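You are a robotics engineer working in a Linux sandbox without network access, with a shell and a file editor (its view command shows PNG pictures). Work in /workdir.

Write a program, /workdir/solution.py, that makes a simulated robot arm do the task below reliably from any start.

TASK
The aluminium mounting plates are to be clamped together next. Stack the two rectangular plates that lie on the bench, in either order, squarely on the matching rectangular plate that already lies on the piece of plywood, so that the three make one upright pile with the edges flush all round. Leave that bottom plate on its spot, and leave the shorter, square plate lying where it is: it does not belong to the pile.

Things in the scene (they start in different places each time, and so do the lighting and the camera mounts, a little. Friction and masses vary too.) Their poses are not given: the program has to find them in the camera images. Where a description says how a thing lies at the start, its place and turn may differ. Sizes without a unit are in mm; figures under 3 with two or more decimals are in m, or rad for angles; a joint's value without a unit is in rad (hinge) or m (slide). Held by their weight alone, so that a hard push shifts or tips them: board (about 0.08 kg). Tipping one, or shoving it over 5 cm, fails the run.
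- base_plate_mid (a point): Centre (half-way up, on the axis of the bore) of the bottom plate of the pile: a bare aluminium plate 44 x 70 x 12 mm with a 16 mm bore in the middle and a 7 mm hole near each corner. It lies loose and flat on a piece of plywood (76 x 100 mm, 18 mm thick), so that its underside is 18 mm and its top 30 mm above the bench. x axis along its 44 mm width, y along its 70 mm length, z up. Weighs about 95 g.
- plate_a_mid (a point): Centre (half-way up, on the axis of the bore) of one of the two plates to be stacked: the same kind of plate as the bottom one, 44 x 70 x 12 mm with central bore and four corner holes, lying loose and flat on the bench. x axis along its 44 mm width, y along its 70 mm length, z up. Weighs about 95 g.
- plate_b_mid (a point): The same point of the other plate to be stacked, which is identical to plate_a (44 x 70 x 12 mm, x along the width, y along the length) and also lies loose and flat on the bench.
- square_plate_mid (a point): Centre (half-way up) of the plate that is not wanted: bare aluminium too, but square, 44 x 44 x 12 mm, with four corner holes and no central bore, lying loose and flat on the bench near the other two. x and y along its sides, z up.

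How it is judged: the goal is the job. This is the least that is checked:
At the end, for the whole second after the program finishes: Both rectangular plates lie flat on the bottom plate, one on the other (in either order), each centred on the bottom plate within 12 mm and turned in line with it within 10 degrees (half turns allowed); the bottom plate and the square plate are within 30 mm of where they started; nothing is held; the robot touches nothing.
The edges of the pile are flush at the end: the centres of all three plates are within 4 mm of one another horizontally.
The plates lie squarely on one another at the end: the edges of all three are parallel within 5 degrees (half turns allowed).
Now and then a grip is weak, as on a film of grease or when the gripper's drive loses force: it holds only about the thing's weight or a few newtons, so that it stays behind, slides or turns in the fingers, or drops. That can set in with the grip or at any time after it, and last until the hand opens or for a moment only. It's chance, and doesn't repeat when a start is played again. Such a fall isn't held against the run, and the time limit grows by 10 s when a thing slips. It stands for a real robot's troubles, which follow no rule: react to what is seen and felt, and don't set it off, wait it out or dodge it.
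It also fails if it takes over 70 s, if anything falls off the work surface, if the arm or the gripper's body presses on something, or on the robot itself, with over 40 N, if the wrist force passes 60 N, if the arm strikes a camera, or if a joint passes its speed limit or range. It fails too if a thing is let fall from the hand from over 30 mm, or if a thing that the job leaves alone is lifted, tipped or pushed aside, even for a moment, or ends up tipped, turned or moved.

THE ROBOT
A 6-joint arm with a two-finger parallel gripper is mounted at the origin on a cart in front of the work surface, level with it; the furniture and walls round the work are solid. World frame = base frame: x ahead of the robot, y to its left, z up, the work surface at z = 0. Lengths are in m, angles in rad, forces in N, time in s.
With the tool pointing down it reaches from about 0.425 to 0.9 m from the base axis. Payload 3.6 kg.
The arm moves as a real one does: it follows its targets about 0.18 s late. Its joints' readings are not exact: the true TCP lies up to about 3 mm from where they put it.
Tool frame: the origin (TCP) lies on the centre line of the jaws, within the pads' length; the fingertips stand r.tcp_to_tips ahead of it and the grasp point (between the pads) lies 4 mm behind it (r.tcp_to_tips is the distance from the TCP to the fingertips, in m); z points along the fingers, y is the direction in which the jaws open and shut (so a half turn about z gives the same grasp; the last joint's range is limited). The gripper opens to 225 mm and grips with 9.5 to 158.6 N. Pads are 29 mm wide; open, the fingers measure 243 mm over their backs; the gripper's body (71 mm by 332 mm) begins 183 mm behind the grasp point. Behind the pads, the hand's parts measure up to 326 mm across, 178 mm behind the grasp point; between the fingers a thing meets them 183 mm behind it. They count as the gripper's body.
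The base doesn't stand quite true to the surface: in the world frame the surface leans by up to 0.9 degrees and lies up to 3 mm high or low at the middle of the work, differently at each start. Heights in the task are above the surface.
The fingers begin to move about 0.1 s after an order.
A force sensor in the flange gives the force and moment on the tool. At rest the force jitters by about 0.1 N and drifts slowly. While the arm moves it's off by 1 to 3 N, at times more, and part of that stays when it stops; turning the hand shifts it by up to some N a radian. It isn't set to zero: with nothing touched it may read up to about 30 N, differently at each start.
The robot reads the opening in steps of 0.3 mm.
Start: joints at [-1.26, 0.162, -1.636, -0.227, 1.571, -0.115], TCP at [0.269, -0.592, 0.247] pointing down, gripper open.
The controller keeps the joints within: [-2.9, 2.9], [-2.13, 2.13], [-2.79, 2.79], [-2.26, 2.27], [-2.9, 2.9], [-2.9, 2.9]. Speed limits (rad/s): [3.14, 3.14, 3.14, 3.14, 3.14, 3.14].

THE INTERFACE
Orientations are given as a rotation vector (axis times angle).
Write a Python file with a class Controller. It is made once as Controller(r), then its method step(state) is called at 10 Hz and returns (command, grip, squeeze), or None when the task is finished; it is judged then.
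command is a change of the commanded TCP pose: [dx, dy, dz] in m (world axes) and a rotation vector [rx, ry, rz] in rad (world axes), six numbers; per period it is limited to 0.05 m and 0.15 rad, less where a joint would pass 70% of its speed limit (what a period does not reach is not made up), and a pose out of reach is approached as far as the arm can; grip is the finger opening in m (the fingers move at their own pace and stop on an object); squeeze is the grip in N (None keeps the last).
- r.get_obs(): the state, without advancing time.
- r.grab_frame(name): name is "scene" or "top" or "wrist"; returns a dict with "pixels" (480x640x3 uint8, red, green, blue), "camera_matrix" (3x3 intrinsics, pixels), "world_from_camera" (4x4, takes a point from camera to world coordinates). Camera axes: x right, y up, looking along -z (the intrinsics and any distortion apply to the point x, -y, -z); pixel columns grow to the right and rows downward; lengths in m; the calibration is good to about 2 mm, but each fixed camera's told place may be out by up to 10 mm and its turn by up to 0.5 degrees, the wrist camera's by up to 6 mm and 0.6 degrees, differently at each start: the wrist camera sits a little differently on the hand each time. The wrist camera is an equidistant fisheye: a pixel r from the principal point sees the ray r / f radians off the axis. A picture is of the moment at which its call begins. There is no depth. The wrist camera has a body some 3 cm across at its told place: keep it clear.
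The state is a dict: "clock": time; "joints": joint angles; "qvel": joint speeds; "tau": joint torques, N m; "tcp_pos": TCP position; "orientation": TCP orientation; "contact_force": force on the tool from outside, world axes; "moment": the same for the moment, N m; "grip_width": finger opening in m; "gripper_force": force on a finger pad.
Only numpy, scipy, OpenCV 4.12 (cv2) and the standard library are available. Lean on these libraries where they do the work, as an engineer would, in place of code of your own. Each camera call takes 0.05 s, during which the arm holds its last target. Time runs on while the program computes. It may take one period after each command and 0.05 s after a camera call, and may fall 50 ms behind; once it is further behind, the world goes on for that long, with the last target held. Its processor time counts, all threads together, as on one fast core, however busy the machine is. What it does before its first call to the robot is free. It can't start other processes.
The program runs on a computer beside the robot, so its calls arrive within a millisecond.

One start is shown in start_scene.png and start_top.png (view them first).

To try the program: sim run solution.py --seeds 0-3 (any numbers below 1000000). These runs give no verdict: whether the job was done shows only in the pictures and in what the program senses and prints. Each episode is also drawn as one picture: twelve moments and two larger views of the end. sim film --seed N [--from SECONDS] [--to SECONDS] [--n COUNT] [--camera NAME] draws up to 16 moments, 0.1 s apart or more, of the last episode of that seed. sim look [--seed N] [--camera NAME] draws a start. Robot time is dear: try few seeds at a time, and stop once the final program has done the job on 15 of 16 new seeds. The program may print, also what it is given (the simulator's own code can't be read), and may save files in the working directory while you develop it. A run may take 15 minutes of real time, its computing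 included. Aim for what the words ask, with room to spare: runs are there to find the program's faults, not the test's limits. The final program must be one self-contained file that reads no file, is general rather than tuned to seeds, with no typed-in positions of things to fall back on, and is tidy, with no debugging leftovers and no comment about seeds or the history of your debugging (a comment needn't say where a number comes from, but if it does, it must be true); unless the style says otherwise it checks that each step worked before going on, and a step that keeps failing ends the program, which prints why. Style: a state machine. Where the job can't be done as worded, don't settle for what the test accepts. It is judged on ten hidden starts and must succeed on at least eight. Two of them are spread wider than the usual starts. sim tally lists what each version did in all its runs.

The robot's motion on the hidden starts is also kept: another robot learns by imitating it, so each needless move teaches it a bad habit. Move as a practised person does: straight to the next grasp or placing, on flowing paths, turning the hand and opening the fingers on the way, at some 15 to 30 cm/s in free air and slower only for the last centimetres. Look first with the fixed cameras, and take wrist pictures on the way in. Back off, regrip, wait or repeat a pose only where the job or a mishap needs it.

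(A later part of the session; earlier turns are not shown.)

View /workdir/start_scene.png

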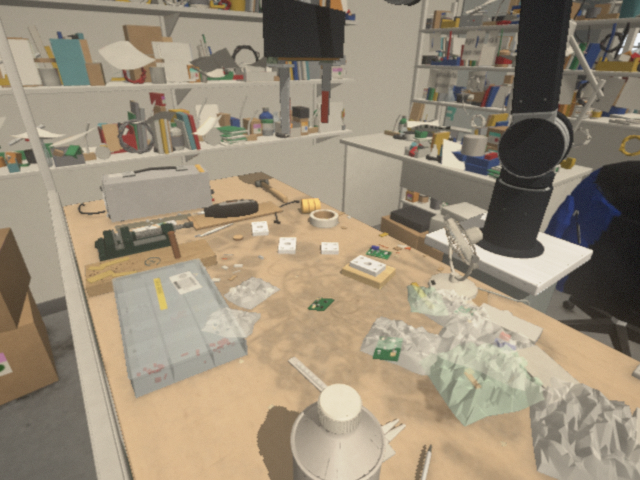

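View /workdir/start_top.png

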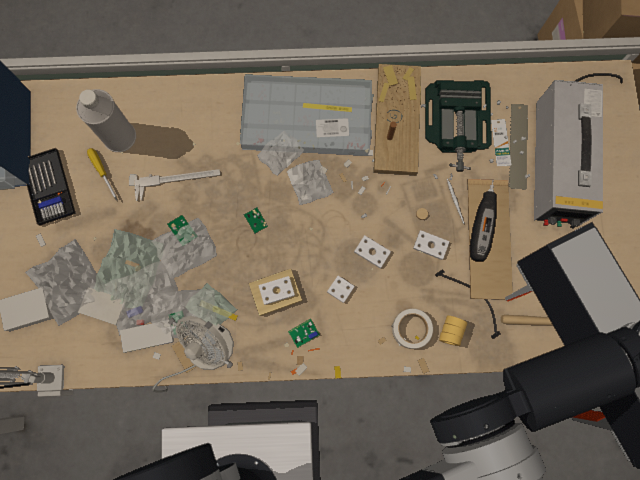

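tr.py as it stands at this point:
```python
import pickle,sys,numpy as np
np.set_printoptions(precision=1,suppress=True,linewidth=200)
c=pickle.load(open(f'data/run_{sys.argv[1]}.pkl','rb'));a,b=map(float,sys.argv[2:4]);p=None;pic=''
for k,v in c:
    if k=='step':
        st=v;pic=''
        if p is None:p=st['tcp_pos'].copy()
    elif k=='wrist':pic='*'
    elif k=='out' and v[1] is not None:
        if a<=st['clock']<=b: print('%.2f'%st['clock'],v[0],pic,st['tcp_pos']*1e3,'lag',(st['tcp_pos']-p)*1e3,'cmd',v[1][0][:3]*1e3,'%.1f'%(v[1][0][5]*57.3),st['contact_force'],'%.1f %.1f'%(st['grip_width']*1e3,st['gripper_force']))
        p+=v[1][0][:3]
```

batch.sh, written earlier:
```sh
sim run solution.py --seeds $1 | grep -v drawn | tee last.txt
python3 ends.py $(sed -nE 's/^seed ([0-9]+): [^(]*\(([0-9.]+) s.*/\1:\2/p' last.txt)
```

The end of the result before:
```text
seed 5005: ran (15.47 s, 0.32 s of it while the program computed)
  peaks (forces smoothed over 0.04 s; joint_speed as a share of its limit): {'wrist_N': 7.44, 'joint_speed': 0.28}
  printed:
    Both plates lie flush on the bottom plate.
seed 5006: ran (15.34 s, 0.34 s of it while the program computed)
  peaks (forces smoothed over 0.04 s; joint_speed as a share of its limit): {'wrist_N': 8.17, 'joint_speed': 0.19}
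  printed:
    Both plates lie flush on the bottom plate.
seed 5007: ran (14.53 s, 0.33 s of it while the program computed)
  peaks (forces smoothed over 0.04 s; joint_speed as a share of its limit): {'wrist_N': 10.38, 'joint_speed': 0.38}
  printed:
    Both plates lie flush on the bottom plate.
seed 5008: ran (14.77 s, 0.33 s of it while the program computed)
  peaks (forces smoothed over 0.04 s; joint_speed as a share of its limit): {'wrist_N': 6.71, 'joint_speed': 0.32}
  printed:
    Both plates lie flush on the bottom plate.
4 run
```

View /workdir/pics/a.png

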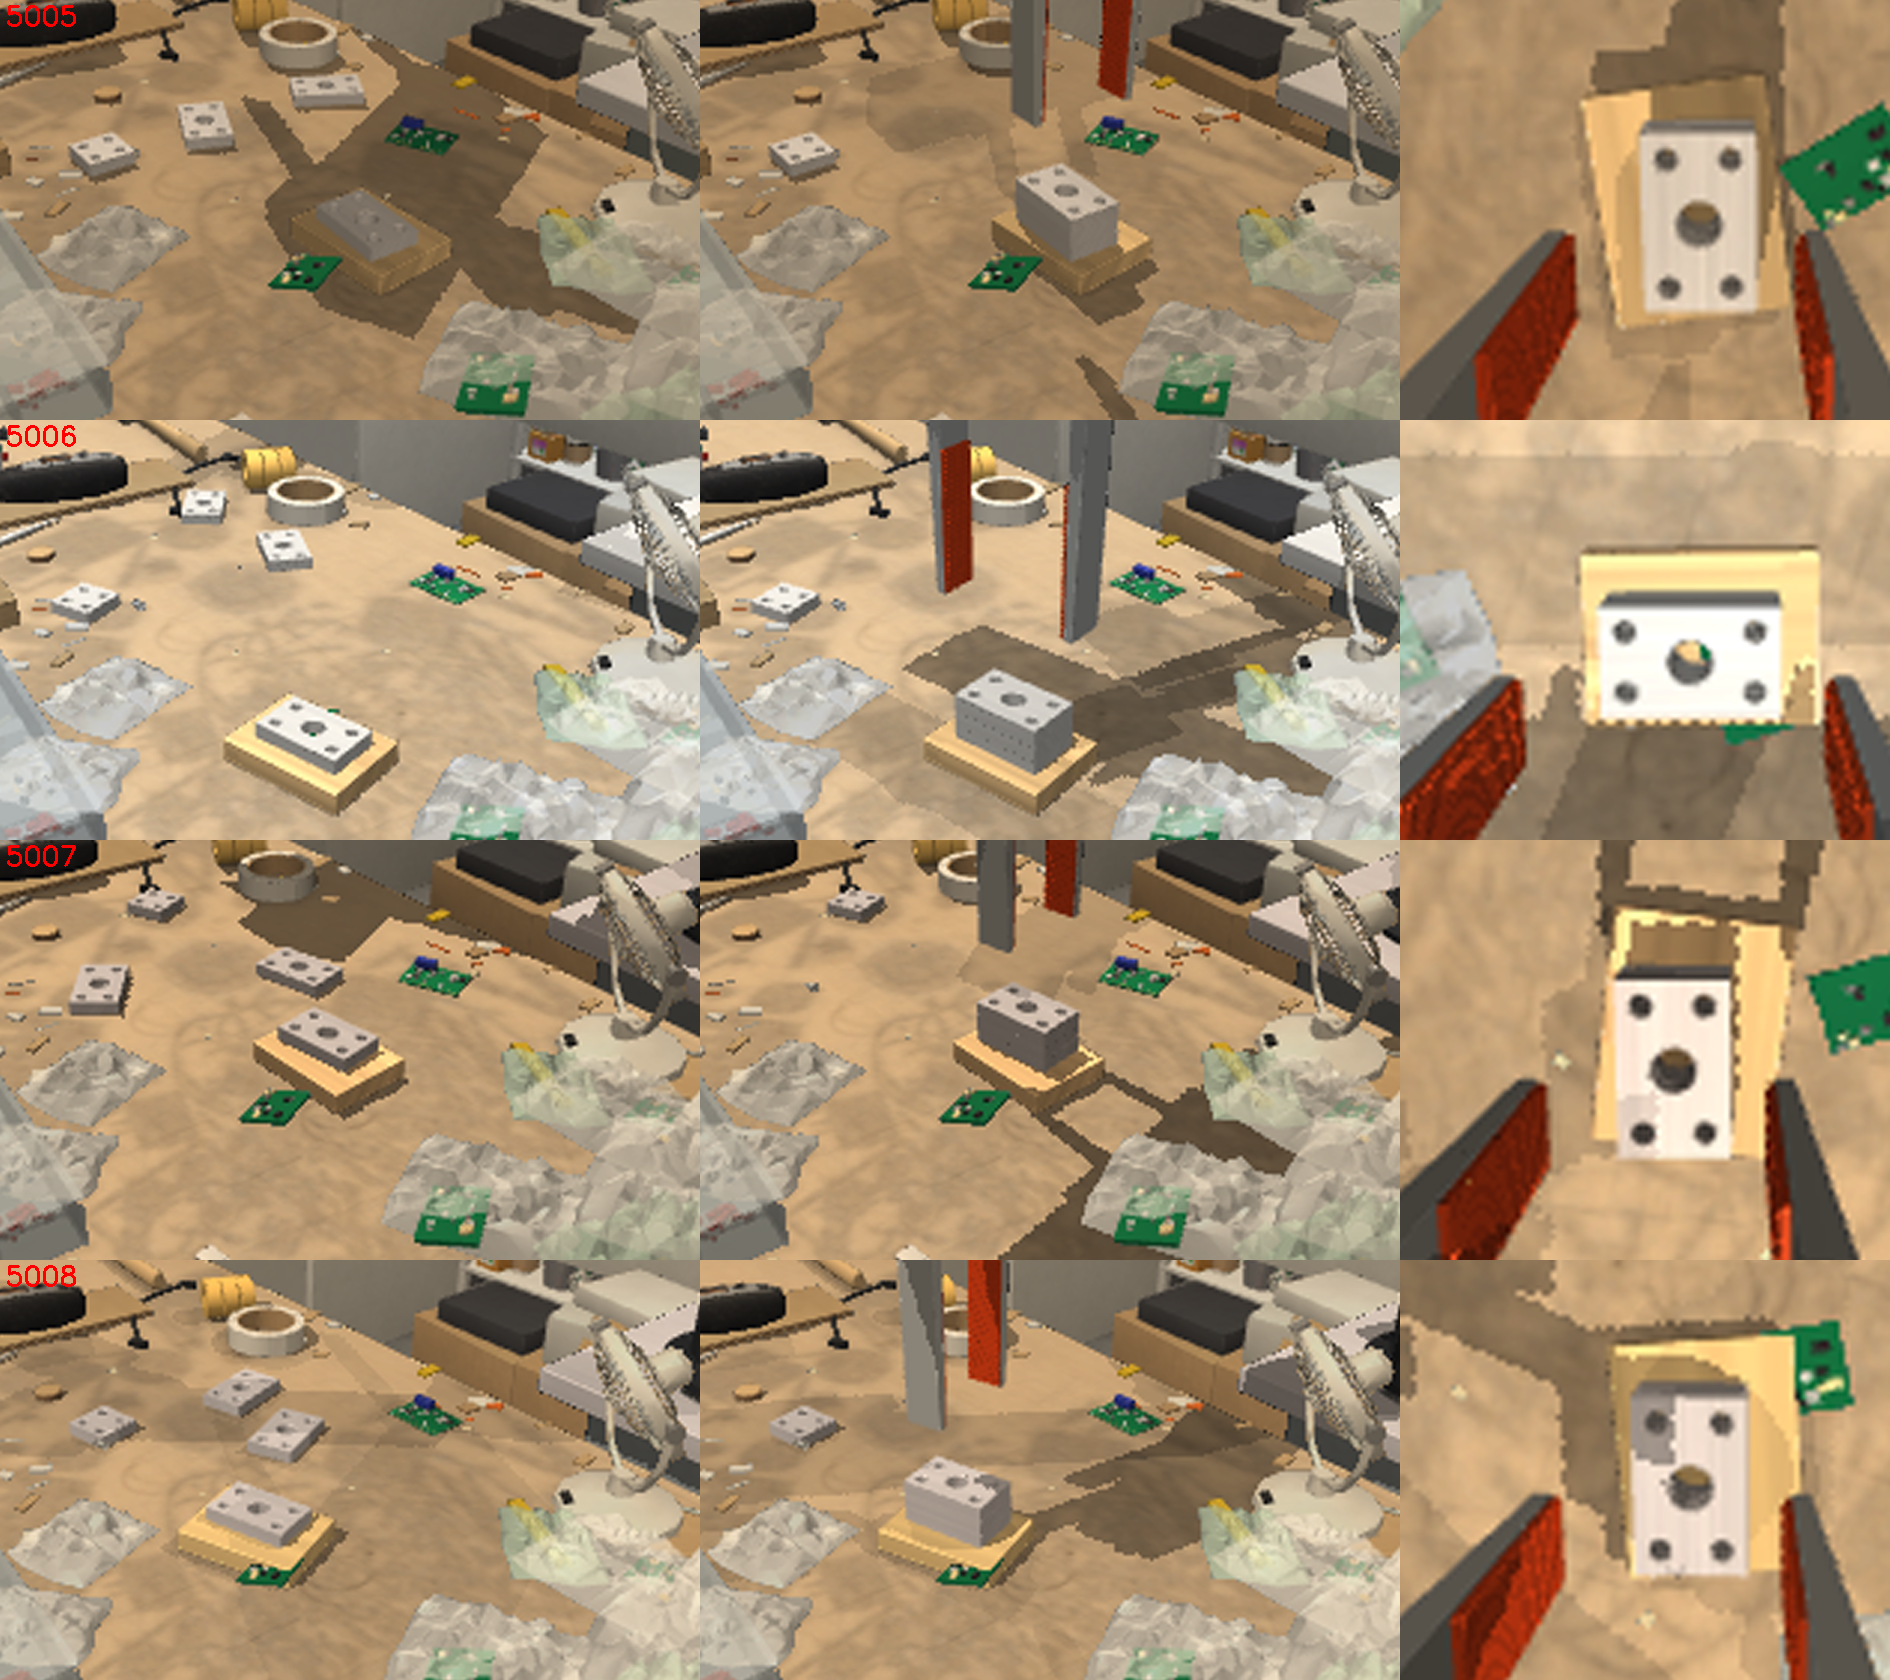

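```bash
cd /workdir && bash batch.sh 5009-5012
```

View /workdir/pics/a.png

```text
seed 5009: ran (13.9 s, 0.3 s of it while the program computed)
  peaks (forces smoothed over 0.04 s; joint_speed as a share of its limit): {'wrist_N': 9.48, 'joint_speed': 0.32}
  printed:
    Both plates lie flush on the bottom plate.
seed 5010: ran (14.03 s, 0.33 s of it while the program computed)
  peaks (forces smoothed over 0.04 s; joint_speed as a share of its limit): {'wrist_N': 10.33, 'joint_speed': 0.44}
  printed:
    Both plates lie flush on the bottom plate.
seed 5011: ran (18.57 s, 0.47 s of it while the program computed)
  peaks (forces smoothed over 0.04 s; joint_speed as a share of its limit): {'wrist_N': 13.49, 'joint_speed': 0.38}
  printed:
    12.8 s: the plate does not lie flush
    Both plates lie flush on the bottom plate.
seed 5012: ran (17.58 s, 0.38 s of it while the program computed)
  peaks (forces smoothed over 0.04 s; joint_speed as a share of its limit): {'wrist_N': 11.34, 'joint_speed': 0.58}
  printed:
    4.0 s: the plate slipped from the fingers
    Both plates lie flush on the bottom plate.
4 run
```

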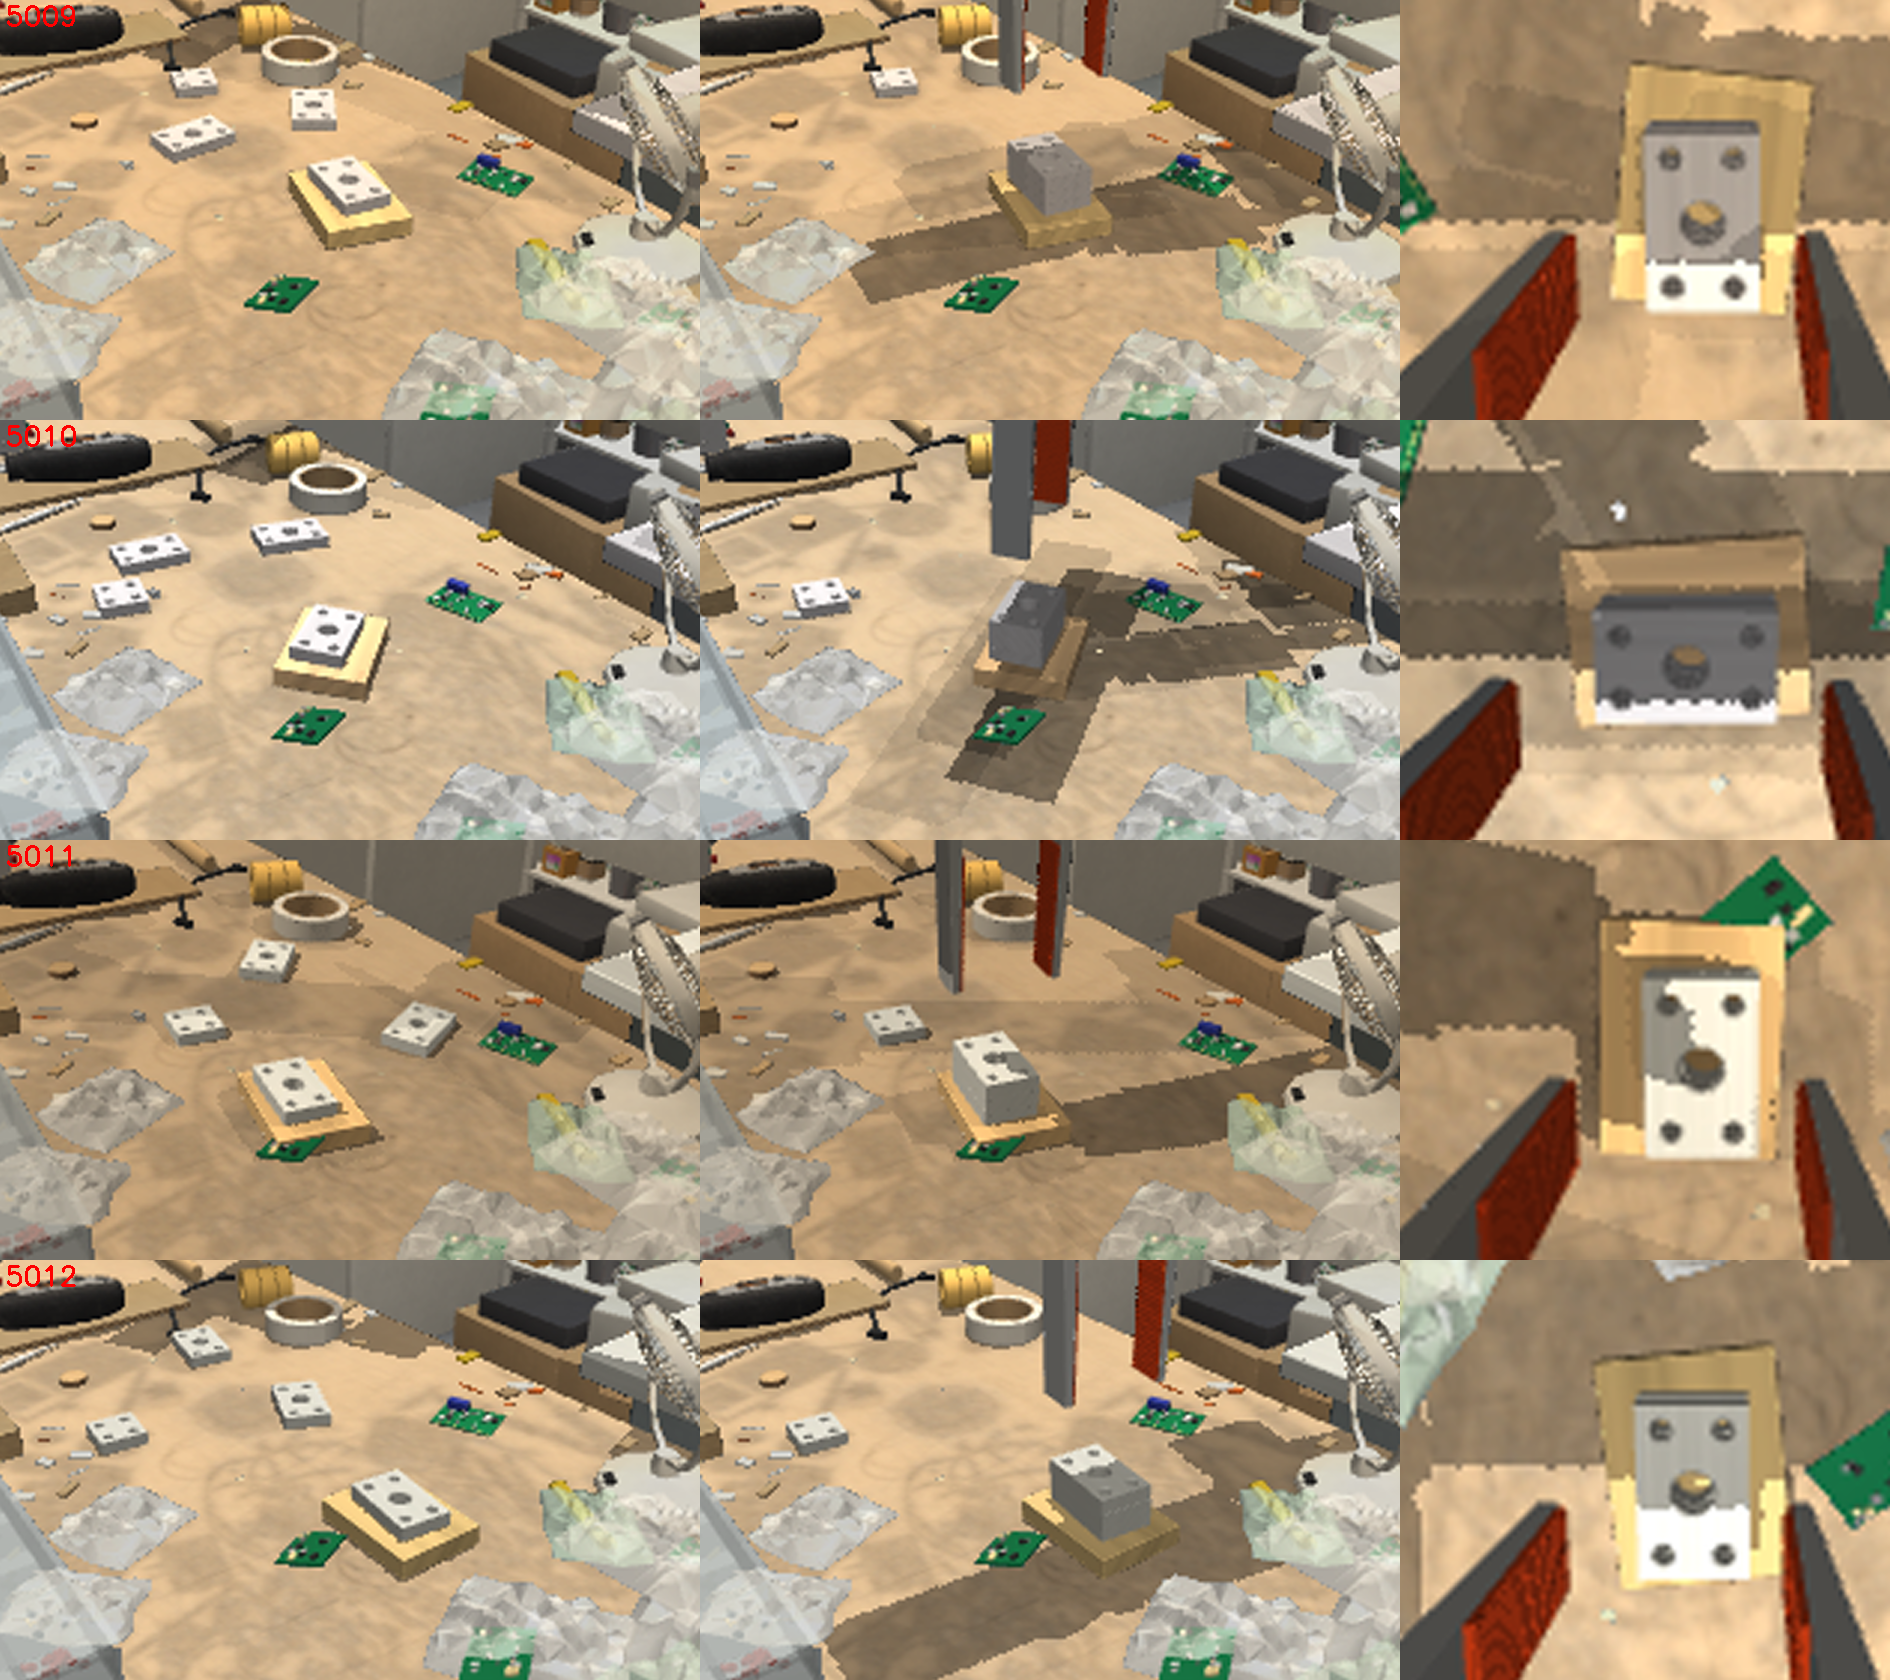

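```bash
cd /workdir && python3 - <<'E'
import sys;sys.argv=sys.argv[:1]
src=open('ends.py').read().split('rows=[]')[0];exec(src)
W=[];S=[]
for t in (9.9,10.5,11.1,11.5,11.9,12.2,12.5,12.9):
    w=cv2.resize(film(5011,'wrist',t-.1,t,1),(1280,960),interpolation=cv2.INTER_CUBIC)
    W.append(cv2.putText(cv2.resize(w[400:620,480:700],(440,440),interpolation=cv2.INTER_CUBIC),str(t),(5,25),0,.9,(0,0,255),2))
    if t>11.6:
        s=cv2.resize(film(5011,'scene',t-.1,t,1),(1280,960),interpolation=cv2.INTER_CUBIC);S.append(cv2.resize(s[480:620,580:720],(440,440),interpolation=cv2.INTER_CUBIC))
cv2.imwrite('pics/a.png',np.vstack([np.hstack(W[:4]),np.hstack(W[4:]),np.hstack(S)]))
E
```

View /workdir/pics/a.png

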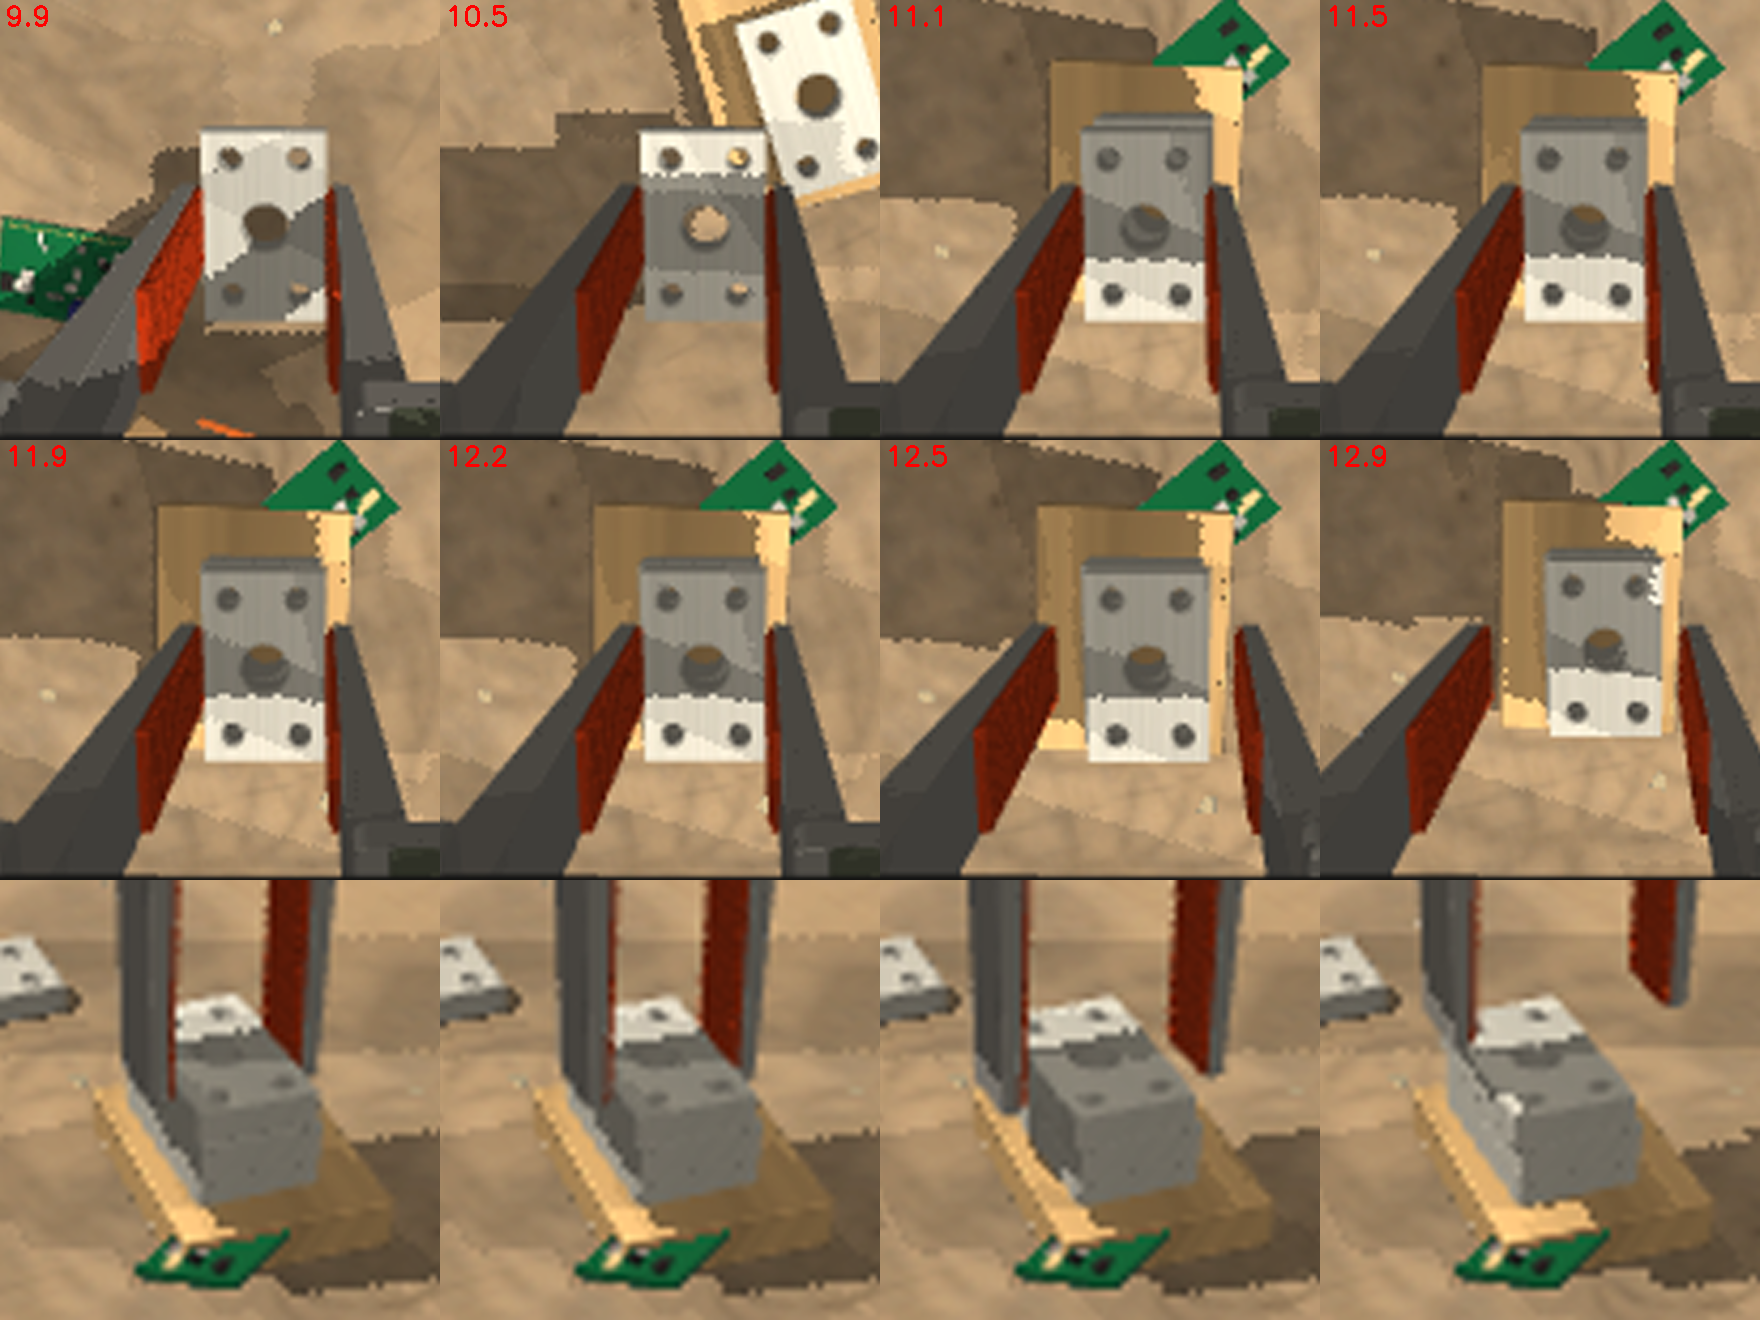

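```bash
cd /workdir && cat solution.py devtail.py > dev.py; sim run dev.py --seeds 5011 | grep -v SLOW; f=$(ls -t data/run_[0-9]*.txt | head -1); cat $f | cut -c1-170; cp ${f%.txt}.pkl old2/run_5011.pkl
```

```text
seed 5011: ran (27.32 s, 1.57 s of it while the program computed)
  peaks (forces smoothed over 0.04 s; joint_speed as a share of its limit): {'wrist_N': 13.0, 'joint_speed': 0.38}
  printed:
    12.9 s: the plate does not lie flush
    16.3 s: the plate does not lie flush
    19.6 s: the plate does not lie flush
    23.0 s: the plate does not lie flush
    23.9 s: the fingers met something on the way down
    24.9 s: the fingers met something on the way down
    26.0 s: the fingers met something on the way down
    Stopped in state 'reach': too many mishaps, the last being that the fingers met something on the way down
    tag 245936
    0.00 GRASP [ 441.21 -333.14    6.03   -0.04    0.01  134.24] axis 1 [ 0. 12.  0.] yaws [-65.6  -45.76 -11.64]
    3.12 GRIPPED err [ 0.26 -0.43  0.72] detour False press 0.0
    5.97 PLACED err [0.1  0.05 0.02] 0.00 press 4.7 dz 0.3
    6.17 GRASP [ 394.08 -137.25    4.     -0.     -0.02  115.04] axis 0 [ 0. 12.  0.] yaws [-11.26  25.04  78.7 ]
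    6.67 FLUSH True [1.   1.   0.98 0.21] holes [1.   0.01 0.  ]
    9.07 GRIPPED err [ 0.05 -0.05  0.01] detour False press 0.0
    12.22 PLACED err [ 2.2  -0.59  0.02] 0.00 press 13.3 dz 0.3
    12.93 FLUSH False [] holes [-0.45  2.51  1.  ]
    13.28 FLUSH False [1.   1.   0.95 0.51] holes [0.  2.5 0. ]
    13.28 STRAY True [568.48 -97.24  43.71   0.02  -0.   168.75] None [0.34 0.34 0.34 0.14]
    13.28 GRASP [568.48 -97.24  43.71   0.02  -0.   168.75] axis 0 [ 0.   12.   41.97] yaws [78.76 78.75 78.82]
    14.94 GRIPPED err [0.26 0.52 0.21] detour False press 0.0
    15.69 PLACED err [ 3.24 -1.36 11.55] 0.01 press 5.6 dz 0.0
    16.29 FLUSH False [] holes [-0.45  3.01  1.  ]
    16.64 FLUSH False [1.   1.   0.96 0.46] holes [0.06 3.   1.  ]
    16.64 STRAY True [568.87 -97.4   43.39   0.06  -0.   168.74] None [0.35 0.35 0.35 0.21]
    16.64 GRASP [568.87 -97.4   43.39   0.06  -0.   168.74] axis 0 [ 0.   12.   41.97] yaws [78.82 78.74 78.82]
    18.26 GRIPPED err [-0.1  -0.6   0.01] detour False press 0.0
    19.01 PLACED err [ 3.2  -1.43 11.36] -0.05 press 6.2 dz 0.0
    19.61 FLUSH False [] holes [-1.41  2.55  2.  ]
    19.96 FLUSH False [1.   1.   0.98 0.35] holes [-0.95  2.52  1.  ]
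    19.96 STRAY True [568.11 -98.21  43.2    0.05  -0.02 169.22] None [0.35 0.35 0.35 0.14]
    19.96 GRASP [568.11 -98.21  43.2    0.05  -0.02 169.22] axis 0 [ 0.   12.   41.97] yaws [78.82 79.22 78.82]
    21.62 GRIPPED err [ 0.1   0.53 -0.05] detour False press 0.0
    22.37 PLACED err [ 3.03 -2.63 11.46] 0.11 press 6.8 dz 0.0
    22.97 FLUSH False [] holes [-1.95  3.03  1.  ]
    23.32 FLUSH False [1.   1.   0.99 0.4 ] holes [-1.94  3.53  1.  ]
    23.32 STRAY True [568.93 -98.98  43.41   0.03   0.01 168.89] None [0.35 0.35 0.35 0.2 ]
    23.32 GRASP [568.93 -98.98  43.41   0.03   0.01 168.89] axis 0 [ 0.   12.   41.97] yaws [78.82 78.89 78.82]
    24.18 FLUSH False [1.   1.   0.98 0.43] holes [-1.95  3.03  1.  ]
    24.18 STRAY True [568.47 -98.91  44.44  -0.05  -0.01 169.68] None [0.36 0.36 0.36 0.31]
    24.18 GRASP [568.47 -98.91  44.44  -0.05  -0.01 169.68] axis 0 [ 0.   12.   41.97] yaws [78.89 79.68 78.82]
    25.46 FLUSH False [1.   1.   0.97 0.51] holes [-1.99  3.    1.  ]
    25.46 STRAY True [568.56 -99.42  42.32   0.02  -0.02 169.23] None [0.36 0.36 0.36 0.56]
    25.46 GRASP [568.56 -99.42  42.32   0.02  -0.02 169.23] axis 0 [ 0.   12.   41.97] yaws [79.68 79.23 78.82]
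seed 5011 drawn, picture: /workdir/pics/film_47_5011.png
1 run
0.00 CAL [ 3.72  0.54  3.51  0.04 -0.13 -0.21] [1.   1.   1.   0.26]
0.00 GRASP [ 441.21 -333.14    6.03   -0.04    0.01  134.24] axis 1 [ 0. 12.  0.] yaws [-65.6  -45.76 -11.64]
0.00 REACH tcp [ 268.41 -591.69  246.02] w 224.9 f 0.0
0.00 SLOW 0.38
1.62   meas tgt [ 435.49 -329.61    4.01   -0.      0.01  134.77] [0.69 0.69 0.64 0.4 ] -> [ 435.49 -329.61    4.01] [0. 0. 0.] d 65
1.62   meas sq [ 564.83 -251.46    3.68    0.03   -0.1    80.19] [1.   1.   1.   0.26] -> [ 564.83 -251.46    3.68] [0. 0. 0.] d 208
1.88   meas tgt [ 435.18 -330.64    3.78    0.06   -0.    134.49] [1.   0.99 0.99 0.22] -> [ 434.97 -331.3     4.52] [0. 0. 0.] d 19
1.88   meas sq [ 564.83 -252.5     3.41   -0.01   -0.07   80.02] [1.   1.   1.   0.16] -> [ 564.52 -254.24    4.22] [0. 0. 0.] d 164
2.62 GRIP tcp [ 435.32 -332.15   13.52] w 93.9 f 0.0
3.12 CARRY tcp [ 435.23 -331.76   11.75] w 69.8 f 15.0
3.12 GRIPPED err [ 0.26 -0.43  0.72] detour False press 0.0
3.33   held 1 [ -0.14  -0.08  -7.23   0.06  -0.   179.96] [0.71 0.71 0.71 0.31]
3.33   meas sq [ 564.53 -252.93    2.91    0.02   -0.06   79.86] [1.   1.   1.   0.17] -> [ 564.43 -254.08    3.66] [0. 0. 0.] d 151
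3.77   held 1 [ -0.18  -0.02  -7.24   0.06   0.   179.86] [0.71 0.71 0.71 0.37]
3.77   meas sq [ 565.25 -251.57    4.33   -0.03   -0.14   80.15] [1.   1.   1.   0.26] -> [ 564.97 -253.61    3.67] [0. 0. 0.] d 143
4.12   held 1 [ -0.2   -0.04  -7.24   0.07  -0.   179.9 ] [0.71 0.71 0.71 0.36]
4.12   meas pile [563.67 -93.84  21.81   0.05   0.3  168.97] [0.99 0.99 0.92 0.47] -> [564.49 -96.17  21.72] [0. 0. 0.] d 200
4.12   meas sq [ 566.33 -250.11    7.      0.03    0.02   80.2 ] [0.86 0.86 0.86 0.62] -> [ 566.1  -253.24    4.14] [0. 0. 0.] d 99
4.47   held 1 [ -0.23  -0.05  -7.25   0.07  -0.   179.92] [0.71 0.71 0.67 0.43]
4.47   meas pile [565.58 -92.33  20.41  -0.03   0.   168.85] [1.   1.   0.95 0.38] -> [565.85 -95.1   20.69] [0. 0. 0.] d 116
4.47   meas sq [ 568.52 -249.74    8.37   -0.02    0.01   80.03] [0.65 0.65 0.39 1.4 ] -> [ 566.25 -253.85    4.81] [0. 0. 0.] d 80
4.72   held 1 [ -0.21  -0.07  -7.25   0.08  -0.   179.96] [0.64 0.64 0.64 0.33]
4.72   meas pile [566.28 -93.99  20.19   0.04  -0.07 168.7 ] [0.7  0.7  0.7  0.39] -> [566.02 -96.19  20.68] [0. 0. 0.] d 58
5.28 SET_DOWN tcp [567.13 -97.4   49.9 ] w 69.8 f 15.0
5.97 RELEASE tcp [566.34 -96.12  40.29] w 69.8 f 15.0
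5.97 PLACED err [0.1  0.05 0.02] 0.00 press 4.7 dz 0.3
6.17 GRASP [ 394.08 -137.25    4.     -0.     -0.02  115.04] axis 0 [ 0. 12.  0.] yaws [-11.26  25.04  78.7 ]
6.17 WITHDRAW tcp [566.62 -96.21  40.09] w 78.1 f 0.0
6.67 FLUSH True [1.   1.   0.98 0.21] holes [1.   0.01 0.  ]
6.67 REACH tcp [561.73 -94.71  58.83] w 93.9 f 0.0
7.33   meas tgt [ 392.93 -142.6     2.66    0.01   -0.01  116.41] [0.54 0.54 0.5  0.76] -> [ 394.85 -140.67    2.65] [0. 0. 0.] d 70
7.58   meas tgt [ 393.66 -141.36    2.91   -0.01    0.02  115.89] [0.99 0.97 0.97 0.37] -> [ 395.08 -140.57    3.04] [0. 0. 0.] d 27
7.83   meas tgt [ 394.54 -140.72    2.07   -0.03    0.05  115.22] [1.   1.   0.98 0.47] -> [ 394.94 -140.41    2.88] [0. 0. 0.] d 7
8.57 GRIP tcp [ 396.35 -140.29   11.29] w 67.9 f 0.0
9.07 CARRY tcp [ 394.99 -140.45    9.4 ] w 43.8 f 15.0
9.07 GRIPPED err [ 0.05 -0.05  0.01] detour False press 0.0
9.28   held 1 [-0.09  0.01 -6.52  0.02  0.02 89.97] [0.65 0.65 0.65 0.52]
9.72   held 1 [-0.11 -0.03 -6.52  0.02  0.02 90.  ] [0.65 0.65 0.65 0.51]
10.18   held 1 [-0.12 -0.03 -6.52  0.03  0.02 90.06] [0.65 0.65 0.65 0.59]
10.93 SET_DOWN tcp [560.69 -97.58  57.18] w 43.8 f 15.0
12.22 RELEASE tcp [568.13 -96.55  50.78] w 43.8 f 15.0
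12.22 PLACED err [ 2.2  -0.59  0.02] 0.00 press 13.3 dz 0.3
12.43 WITHDRAW tcp [568.31 -96.6   50.62] w 52.1 f 0.0
12.93 FLUSH False [] holes [-0.45  2.51  1.  ]
12.93 FIND tcp [562.79 -94.88  75.95] w 67.9 f 0.0
13.28 FLUSH False [1.   1.   0.95 0.51] holes [0.  2.5 0. ]
13.28 STRAY True [568.48 -97.24  43.71   0.02  -0.   168.75] None [0.34 0.34 0.34 0.14]
13.28 GRASP [568.48 -97.24  43.71   0.02  -0.   168.75] axis 0 [ 0.   12.   41.97] yaws [78.76 78.75 78.82]
13.28 REACH tcp [564.6  -95.46 104.73] w 67.9 f 0.0
13.28 SLOW 0.25
14.44 GRIP tcp [569.76 -97.03  53.34] w 67.9 f 0.0
14.94 CARRY tcp [568.74 -96.72  50.65] w 43.8 f 15.0
14.94 GRIPPED err [0.26 0.52 0.21] detour False press 0.0
15.14   held 1 [-0.56  0.   -6.94 -0.   -0.   90.  ] [0.13 0.13 0.13 0.06]
15.59 SET_DOWN tcp [565.99 -95.88  61.61] w 43.8 f 15.0
15.69 RELEASE tcp [569.27 -96.89  62.44] w 43.8 f 15.0
15.69 PLACED err [ 3.24 -1.36 11.55] 0.01 press 5.6 dz 0.0
15.89 WITHDRAW tcp [567.54 -96.35  59.2 ] w 52.1 f 0.0
16.29 FLUSH False [] holes [-0.45  3.01  1.  ]
16.29 FIND tcp [564.14 -95.64  76.84] w 67.9 f 0.0
16.64 FLUSH False [1.   1.   0.96 0.46] holes [0.06 3.   1.  ]
16.64 STRAY True [568.87 -97.4   43.39   0.06  -0.   168.74] None [0.35 0.35 0.35 0.21]
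16.64 GRASP [568.87 -97.4   43.39   0.06  -0.   168.74] axis 0 [ 0.   12.   41.97] yaws [78.82 78.74 78.82]
16.64 REACH tcp [565.33 -96.43 104.63] w 67.9 f 0.0
16.64 SLOW 0.21
17.76 GRIP tcp [569.85 -98.35  53.15] w 67.9 f 0.0
18.26 CARRY tcp [568.76 -98.    50.46] w 43.8 f 15.0
18.26 GRIPPED err [-0.1  -0.6   0.01] detour False press 0.0
18.46   held 1 [ 0.61  0.   -7.07  0.    0.   90.  ] [0.13 0.13 0.13 0.06]
18.91 SET_DOWN tcp [565.87 -97.13  61.47] w 43.8 f 15.0
19.01 RELEASE tcp [569.   -98.1   62.38] w 43.8 f 15.0
19.01 PLACED err [ 3.2  -1.43 11.36] -0.05 press 6.2 dz 0.0
19.21 WITHDRAW tcp [567.34 -97.62  59.27] w 52.1 f 0.0
19.61 FLUSH False [] holes [-1.41  2.55  2.  ]
19.61 FIND tcp [563.91 -96.52  76.72] w 67.9 f 0.0
19.96 FLUSH False [1.   1.   0.98 0.35] holes [-0.95  2.52  1.  ]
19.96 STRAY True [568.11 -98.21  43.2    0.05  -0.02 169.22] None [0.35 0.35 0.35 0.14]
19.96 GRASP [568.11 -98.21  43.2    0.05  -0.02 169.22] axis 0 [ 0.   12.   41.97] yaws [78.82 79.22 78.82]
19.96 REACH tcp [565.26 -96.81 104.59] w 67.9 f 0.0
19.96 SLOW 0.25
21.12 GRIP tcp [569.44 -96.94  53.11] w 67.9 f 0.0
21.62 CARRY tcp [568.21 -97.68  50.39] w 43.8 f 15.0
21.62 GRIPPED err [ 0.1   0.53 -0.05] detour False press 0.0
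21.82   held 1 [-0.54  0.   -7.2   0.02  0.02 90.  ] [0.14 0.14 0.14 0.07]
22.27 SET_DOWN tcp [565.39 -97.05  61.43] w 43.8 f 15.0
22.37 RELEASE tcp [569.05 -98.18  62.6 ] w 43.8 f 15.0
22.37 PLACED err [ 3.03 -2.63 11.46] 0.11 press 6.8 dz 0.0
22.57 WITHDRAW tcp [567.42 -97.69  59.45] w 52.1 f 0.0
22.97 FLUSH False [] holes [-1.95  3.03  1.  ]
22.97 FIND tcp [564.18 -95.34  77.  ] w 67.9 f 0.0
23.32 FLUSH False [1.   1.   0.99 0.4 ] holes [-1.94  3.53  1.  ]
23.32 STRAY True [568.93 -98.98  43.41   0.03   0.01 168.89] None [0.35 0.35 0.35 0.2 ]
23.32 GRASP [568.93 -98.98  43.41   0.03   0.01 168.89] axis 0 [ 0.   12.   41.97] yaws [78.82 78.89 78.82]
23.32 REACH tcp [565.51 -95.67 104.76] w 67.9 f 0.0
23.32 SLOW 0.24
23.88 FIND tcp [570.39 -97.27 104.86] w 67.9 f 0.0
24.18 FLUSH False [1.   1.   0.98 0.43] holes [-1.95  3.03  1.  ]
24.18 STRAY True [568.47 -98.91  44.44  -0.05  -0.01 169.68] None [0.36 0.36 0.36 0.31]
24.18 GRASP [568.47 -98.91  44.44  -0.05  -0.01 169.68] axis 0 [ 0.   12.   41.97] yaws [78.89 79.68 78.82]
24.18 REACH tcp [571.06 -98.75  78.71] w 67.9 f 0.0
24.18 SLOW 0.25
24.86 FIND tcp [ 571.2  -100.23   95.63] w 67.9 f 0.0
25.46 FLUSH False [1.   1.   0.97 0.51] holes [-1.99  3.    1.  ]
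25.46 STRAY True [568.56 -99.42  42.32   0.02  -0.02 169.23] None [0.36 0.36 0.36 0.56]
25.46 GRASP [568.56 -99.42  42.32   0.02  -0.02 169.23] axis 0 [ 0.   12.   41.97] yaws [79.68 79.23 78.82]
25.46 REACH tcp [565.5  -98.46  85.17] w 67.9 f 0.0
25.46 SLOW 0.24
```

```bash
cd /workdir && python3 tr.py 245936 10 12.5; echo; python3 tr.py 245936 14.9 16; echo;  python3 tr.py 245936 23.2 25; echo;  python3 tr.py 245936 4.9 6
```

```text
10.07 carry  [ 445.6 -128.7   67.1] lag [-36.2 -11.3  -0.7] cmd [21.4  5.6  0. ] 6.7 [21.8 -5.   7.5] 43.8 15.0
10.18 carry * [ 465.4 -123.8   68.2] lag [-37.8 -12.    0.4] cmd [20.1  5.2  0. ] 6.3 [21.2 -3.4  7.9] 43.8 15.0
10.32 carry  [ 492.5 -116.9   68.7] lag [-30.7 -10.4   0.9] cmd [17.5  4.6  0. ] 5.5 [22.7 -4.1  8.4] 43.8 15.0
10.43 carry  [ 508.8 -112.6   68.6] lag [-31.9 -10.6   0.8] cmd [13.7  3.6  0. ] 4.3 [21.4 -4.4  8.8] 43.8 15.0
10.53 carry  [ 526.  -108.3   68.7] lag [-28.5  -9.9   0.9] cmd [ 8.7  2.3 -2.8] 2.7 [22.2 -5.   6.4] 43.8 15.0
10.62 carry  [ 541.3 -104.5   68.6] lag [-21.8  -8.3   3.7] cmd [ 2.5  0.7 -5.9] 0.8 [21.2 -2.4  6.4] 43.8 15.0
10.72 carry  [ 552.7 -101.4   67. ] lag [-13.   -6.    7.9] cmd [ 0.   0.  -4.9] 0.0 [22.6 -1.3  8.5] 43.8 15.0
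10.82 carry  [556.8 -98.8  61.4] lag [-8.8 -3.3  7.3] cmd [ 0.   0.  -0.9] 0.0 [19.9 -0.3  6.7] 43.8 15.0
10.93 set_down  [560.7 -97.6  57.2] lag [-5.  -2.1  3.9] cmd [0. 0. 0.] 0.0 [19.7 -0.6  7.7] 43.8 15.0
11.03 set_down  [563.  -96.8  54.8] lag [-2.7 -1.3  1.6] cmd [0. 0. 0.] 0.0 [19.4 -1.1  6.4] 43.8 15.0
11.12 set_down  [564.3 -96.3  54. ] lag [-1.4 -0.8  0.7] cmd [0. 0. 0.] 0.0 [20.  -0.9  7.1] 43.8 15.0
11.22 set_down  [564.9 -96.   53.8] lag [-0.7 -0.6  0.5] cmd [ 0.   0.  -0.6] 0.0 [19.5 -1.   7.1] 43.8 15.0
11.32 set_down  [565.4 -95.9  53.7] lag [-0.3 -0.4  1.1] cmd [ 0.   0.  -0.6] 0.0 [19.8 -1.   7.2] 43.8 15.0
11.43 set_down  [565.7 -95.8  53.5] lag [-0.  -0.3  1.4] cmd [ 0.   0.  -0.6] 0.0 [19.5 -1.4  7. ] 43.8 15.0
11.53 set_down  [566.1 -95.9  53.3] lag [ 0.5 -0.4  1.8] cmd [ 0.   0.  -0.6] 0.0 [19.5 -1.2  7. ] 43.8 15.0
11.62 set_down  [566.6 -96.   53. ] lag [ 0.9 -0.5  2.2] cmd [ 0.   0.  -0.6] 0.0 [19.6 -0.5  7.3] 43.8 15.0
11.72 set_down  [567.  -96.2  52.7] lag [ 1.3 -0.7  2.5] cmd [ 0.   0.  -0.6] 0.0 [19.5 -1.   7.2] 43.8 15.0
11.82 set_down  [567.5 -96.4  52.5] lag [ 1.8 -0.9  2.8] cmd [ 0.   0.  -0.6] 0.0 [19.4 -0.9  7.3] 43.8 15.0
11.93 set_down  [568.  -96.5  52.3] lag [ 2.3 -1.   3.2] cmd [ 0.   0.  -0.6] 0.0 [19.2 -0.8  7.2] 43.8 15.0
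12.03 set_down  [568.4 -96.6  52. ] lag [ 2.8 -1.1  3.5] cmd [ 0.   0.  -0.6] 0.0 [19.5 -1.   7. ] 43.8 15.0
12.12 set_down  [568.  -96.5  51.1] lag [ 2.4 -1.   3.2] cmd [ 0.   0.  -0.6] 0.0 [19.7 -1.1  7.1] 43.8 15.0
12.22 release  [568.1 -96.5  50.8] lag [ 2.5 -1.1  3.5] cmd [0.  0.  2.8] 0.0 [17.8 -0.6 20.4] 43.8 15.0
12.32 release  [568.5 -96.6  50.8] lag [ 2.8 -1.1  0.7] cmd [0. 0. 0.] 0.0 [18.  -0.3 20.2] 43.8 15.0
12.43 withdraw  [568.3 -96.6  50.6] lag [ 2.7 -1.1  0.6] cmd [0.  0.  3.2] 0.0 [19.6 -1.2  9. ] 52.1 0.0

14.94 carry  [568.7 -96.7  50.7] lag [0.6 0.  0.9] cmd [0.  0.  2.9] 0.0 [19.6 -0.8 11.8] 43.8 15.0
15.04 carry  [568.7 -96.7  50.6] lag [ 0.5  0.  -2. ] cmd [0.  0.  6.4] 0.0 [19.6 -0.8 12. ] 43.8 15.0
15.14 carry * [568.6 -96.7  50.6] lag [ 0.4  0.1 -8.4] cmd [0.  0.  6.3] 0.0 [24.3 -2.2 16.6] 43.8 15.0
15.29 carry  [563.9 -95.2  51.4] lag [ -4.2   1.5 -13.9] cmd [-2.1  0.9 -0.4] 0.1 [19.7 -0.5  4.8] 43.8 15.0
15.39 carry  [564.5 -95.4  56.7] lag [-1.6  0.4 -8.2] cmd [-0.5  0.2 -6.4] 0.0 [20.6 -1.   8. ] 43.8 15.0
15.49 carry  [565.5 -95.7  61.1] lag [ 0.  -0.1  2.6] cmd [ 0.   0.  -4.9] 0.0 [19.3 -0.4  7.4] 43.8 15.0
15.59 set_down  [566.  -95.9  61.6] lag [ 0.5 -0.3  8. ] cmd [ 0.   0.  -0.6] 0.0 [18.7 -0.9  3.3] 43.8 15.0
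15.69 release  [569.3 -96.9  62.4] lag [ 3.8 -1.3  9.4] cmd [0.  0.  8.5] 0.0 [20.6 -1.7  8.9] 43.8 15.0
15.79 release  [568.  -96.5  59.5] lag [ 2.5 -0.9 -2. ] cmd [0. 0. 0.] 0.0 [18.9 -0.6  3.9] 43.8 15.0
15.89 withdraw  [567.5 -96.4  59.2] lag [ 2.  -0.8 -2.3] cmd [0.  0.  3.2] 0.0 [20.3 -0.1  9.8] 52.1 0.0
15.99 withdraw  [564.5 -95.4  58.2] lag [-1.   0.2 -6.5] cmd [0.  0.  8.3] 0.0 [20.3 -0.9  7.6] 64.3 0.0

23.22 find  [565.1 -95.6 100. ] lag [-0.3  0.5 -7.1] cmd [0. 0. 0.] 0.0 [20.2 -1.4  9.1] 67.9 0.0
23.32 reach * [565.5 -95.7 104.8] lag [ 0.1  0.4 -2.3] cmd [ 1.9 -1.9 -3.2] 0.1 [20.2 -1.4  8.4] 67.9 0.0
23.68 reach  [565.5 -95.7 107.3] lag [-1.8  2.3  3.4] cmd [ 1.  -1.  -8.2] 0.0 [20.  -0.6  7.5] 67.9 0.0
23.78 reach  [565.7 -95.7 107. ] lag [-2.6  3.2 11.3] cmd [  0.    0.  -11.2] 0.0 [16.9 -0.1  7.6] 67.9 0.0
23.88 find  [570.4 -97.3 104.9] lag [ 2.   1.7 20.3] cmd [  0.    0.  -17.2] 0.0 [21.1 -1.5 10.4] 67.9 0.0
23.98 find  [573.  -98.7  96.6] lag [ 4.6  0.2 29.3] cmd [0.  0.  5.9] 0.0 [19.7 -0.9  9.9] 67.9 0.0
24.08 find  [572.4 -98.8  83.8] lag [ 4.1  0.1 10.6] cmd [ 0.   0.  11.7] 0.0 [20.5 -0.7  4.8] 67.9 0.0
24.18 reach * [571.1 -98.7  78.7] lag [ 2.7  0.2 -6.2] cmd [-0.4  0.1 17.2] 0.6 [17.5 -0.3  5.3] 67.9 0.0
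24.56 reach  [566.9 -98.7  84. ] lag [ -1.1   0.1 -18.1] cmd [-0.1  0.  -5.4] 0.2 [20.1 -0.1  5.8] 67.9 0.0
24.66 reach  [567.5 -99.   92.5] lag [-0.4 -0.1 -4.3] cmd [  0.    0.  -11.7] 0.0 [20.4 -1.1  9.5] 67.9 0.0
24.76 reach  [568.5 -99.4  96.2] lag [ 0.5 -0.5 11.1] cmd [  0.    0.  -14.1] 0.0 [20.3 -1.   6.3] 67.9 0.0
24.86 find  [ 571.2 -100.2   95.6] lag [ 3.3 -1.3 24.7] cmd [  0.    0.  -16.9] 0.0 [20.3 -1.4 13.2] 67.9 0.0
24.96 find  [ 572.4 -100.6   85.7] lag [ 4.5 -1.7 31.7] cmd [0.  0.  5.5] 0.0 [20.2 -1.2 10.4] 67.9 0.0

4.97 carry  [ 557.4 -112.    61.4] lag [ -8.  -15.4   5.7] cmd [ 0.5  0.8 -6.1] 0.0 [ 20.9 -11.2   8.1] 69.8 15.0
5.08 carry  [ 561.4 -102.9   58.1] lag [-4.6 -7.1  8.5] cmd [ 0.   0.  -5.5] 0.0 [ 22.4 -10.7   9. ] 69.8 15.0
5.17 carry  [562.9 -98.   52.6] lag [-3.1 -2.3  8.5] cmd [ 0.   0.  -1.4] 0.0 [ 20.  -10.1   6.2] 69.8 15.0
5.28 set_down  [567.1 -97.4  49.9] lag [ 1.1 -1.7  7.2] cmd [ 0.   0.  -0.6] 0.0 [ 20.2 -12.    6.7] 69.8 15.0
5.38 set_down  [569.2 -97.4  47.8] lag [ 3.2 -1.7  5.7] cmd [ 0.   0.  -0.6] 0.0 [ 21.2 -12.4   7.6] 69.8 15.0
5.47 set_down  [568.3 -97.   45.3] lag [ 2.3 -1.2  3.7] cmd [ 0.   0.  -0.6] 0.0 [ 20.4 -11.8   7.2] 69.8 15.0
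5.58 set_down  [567.3 -96.6  43.6] lag [ 1.4 -0.9  2.7] cmd [ 0.   0.  -0.6] 0.0 [ 20.8 -11.9   7.4] 69.8 15.0
5.67 set_down  [566.8 -96.4  42.5] lag [ 0.9 -0.6  2.1] cmd [ 0.   0.  -0.6] 0.0 [ 20.9 -11.7   7.3] 69.8 15.0
5.78 set_down  [566.5 -96.2  41.6] lag [ 0.5 -0.5  1.9] cmd [ 0.   0.  -0.6] 0.0 [ 20.9 -11.8   6.9] 69.8 15.0
5.88 set_down  [566.3 -96.1  40.8] lag [ 0.3 -0.4  1.7] cmd [ 0.   0.  -0.6] 0.0 [ 20.7 -11.7   7. ] 69.8 15.0
5.97 release  [566.3 -96.1  40.3] lag [ 0.4 -0.4  1.8] cmd [0. 0. 1.] 0.0 [ 20.3 -11.6  11.9] 69.8 15.0
```

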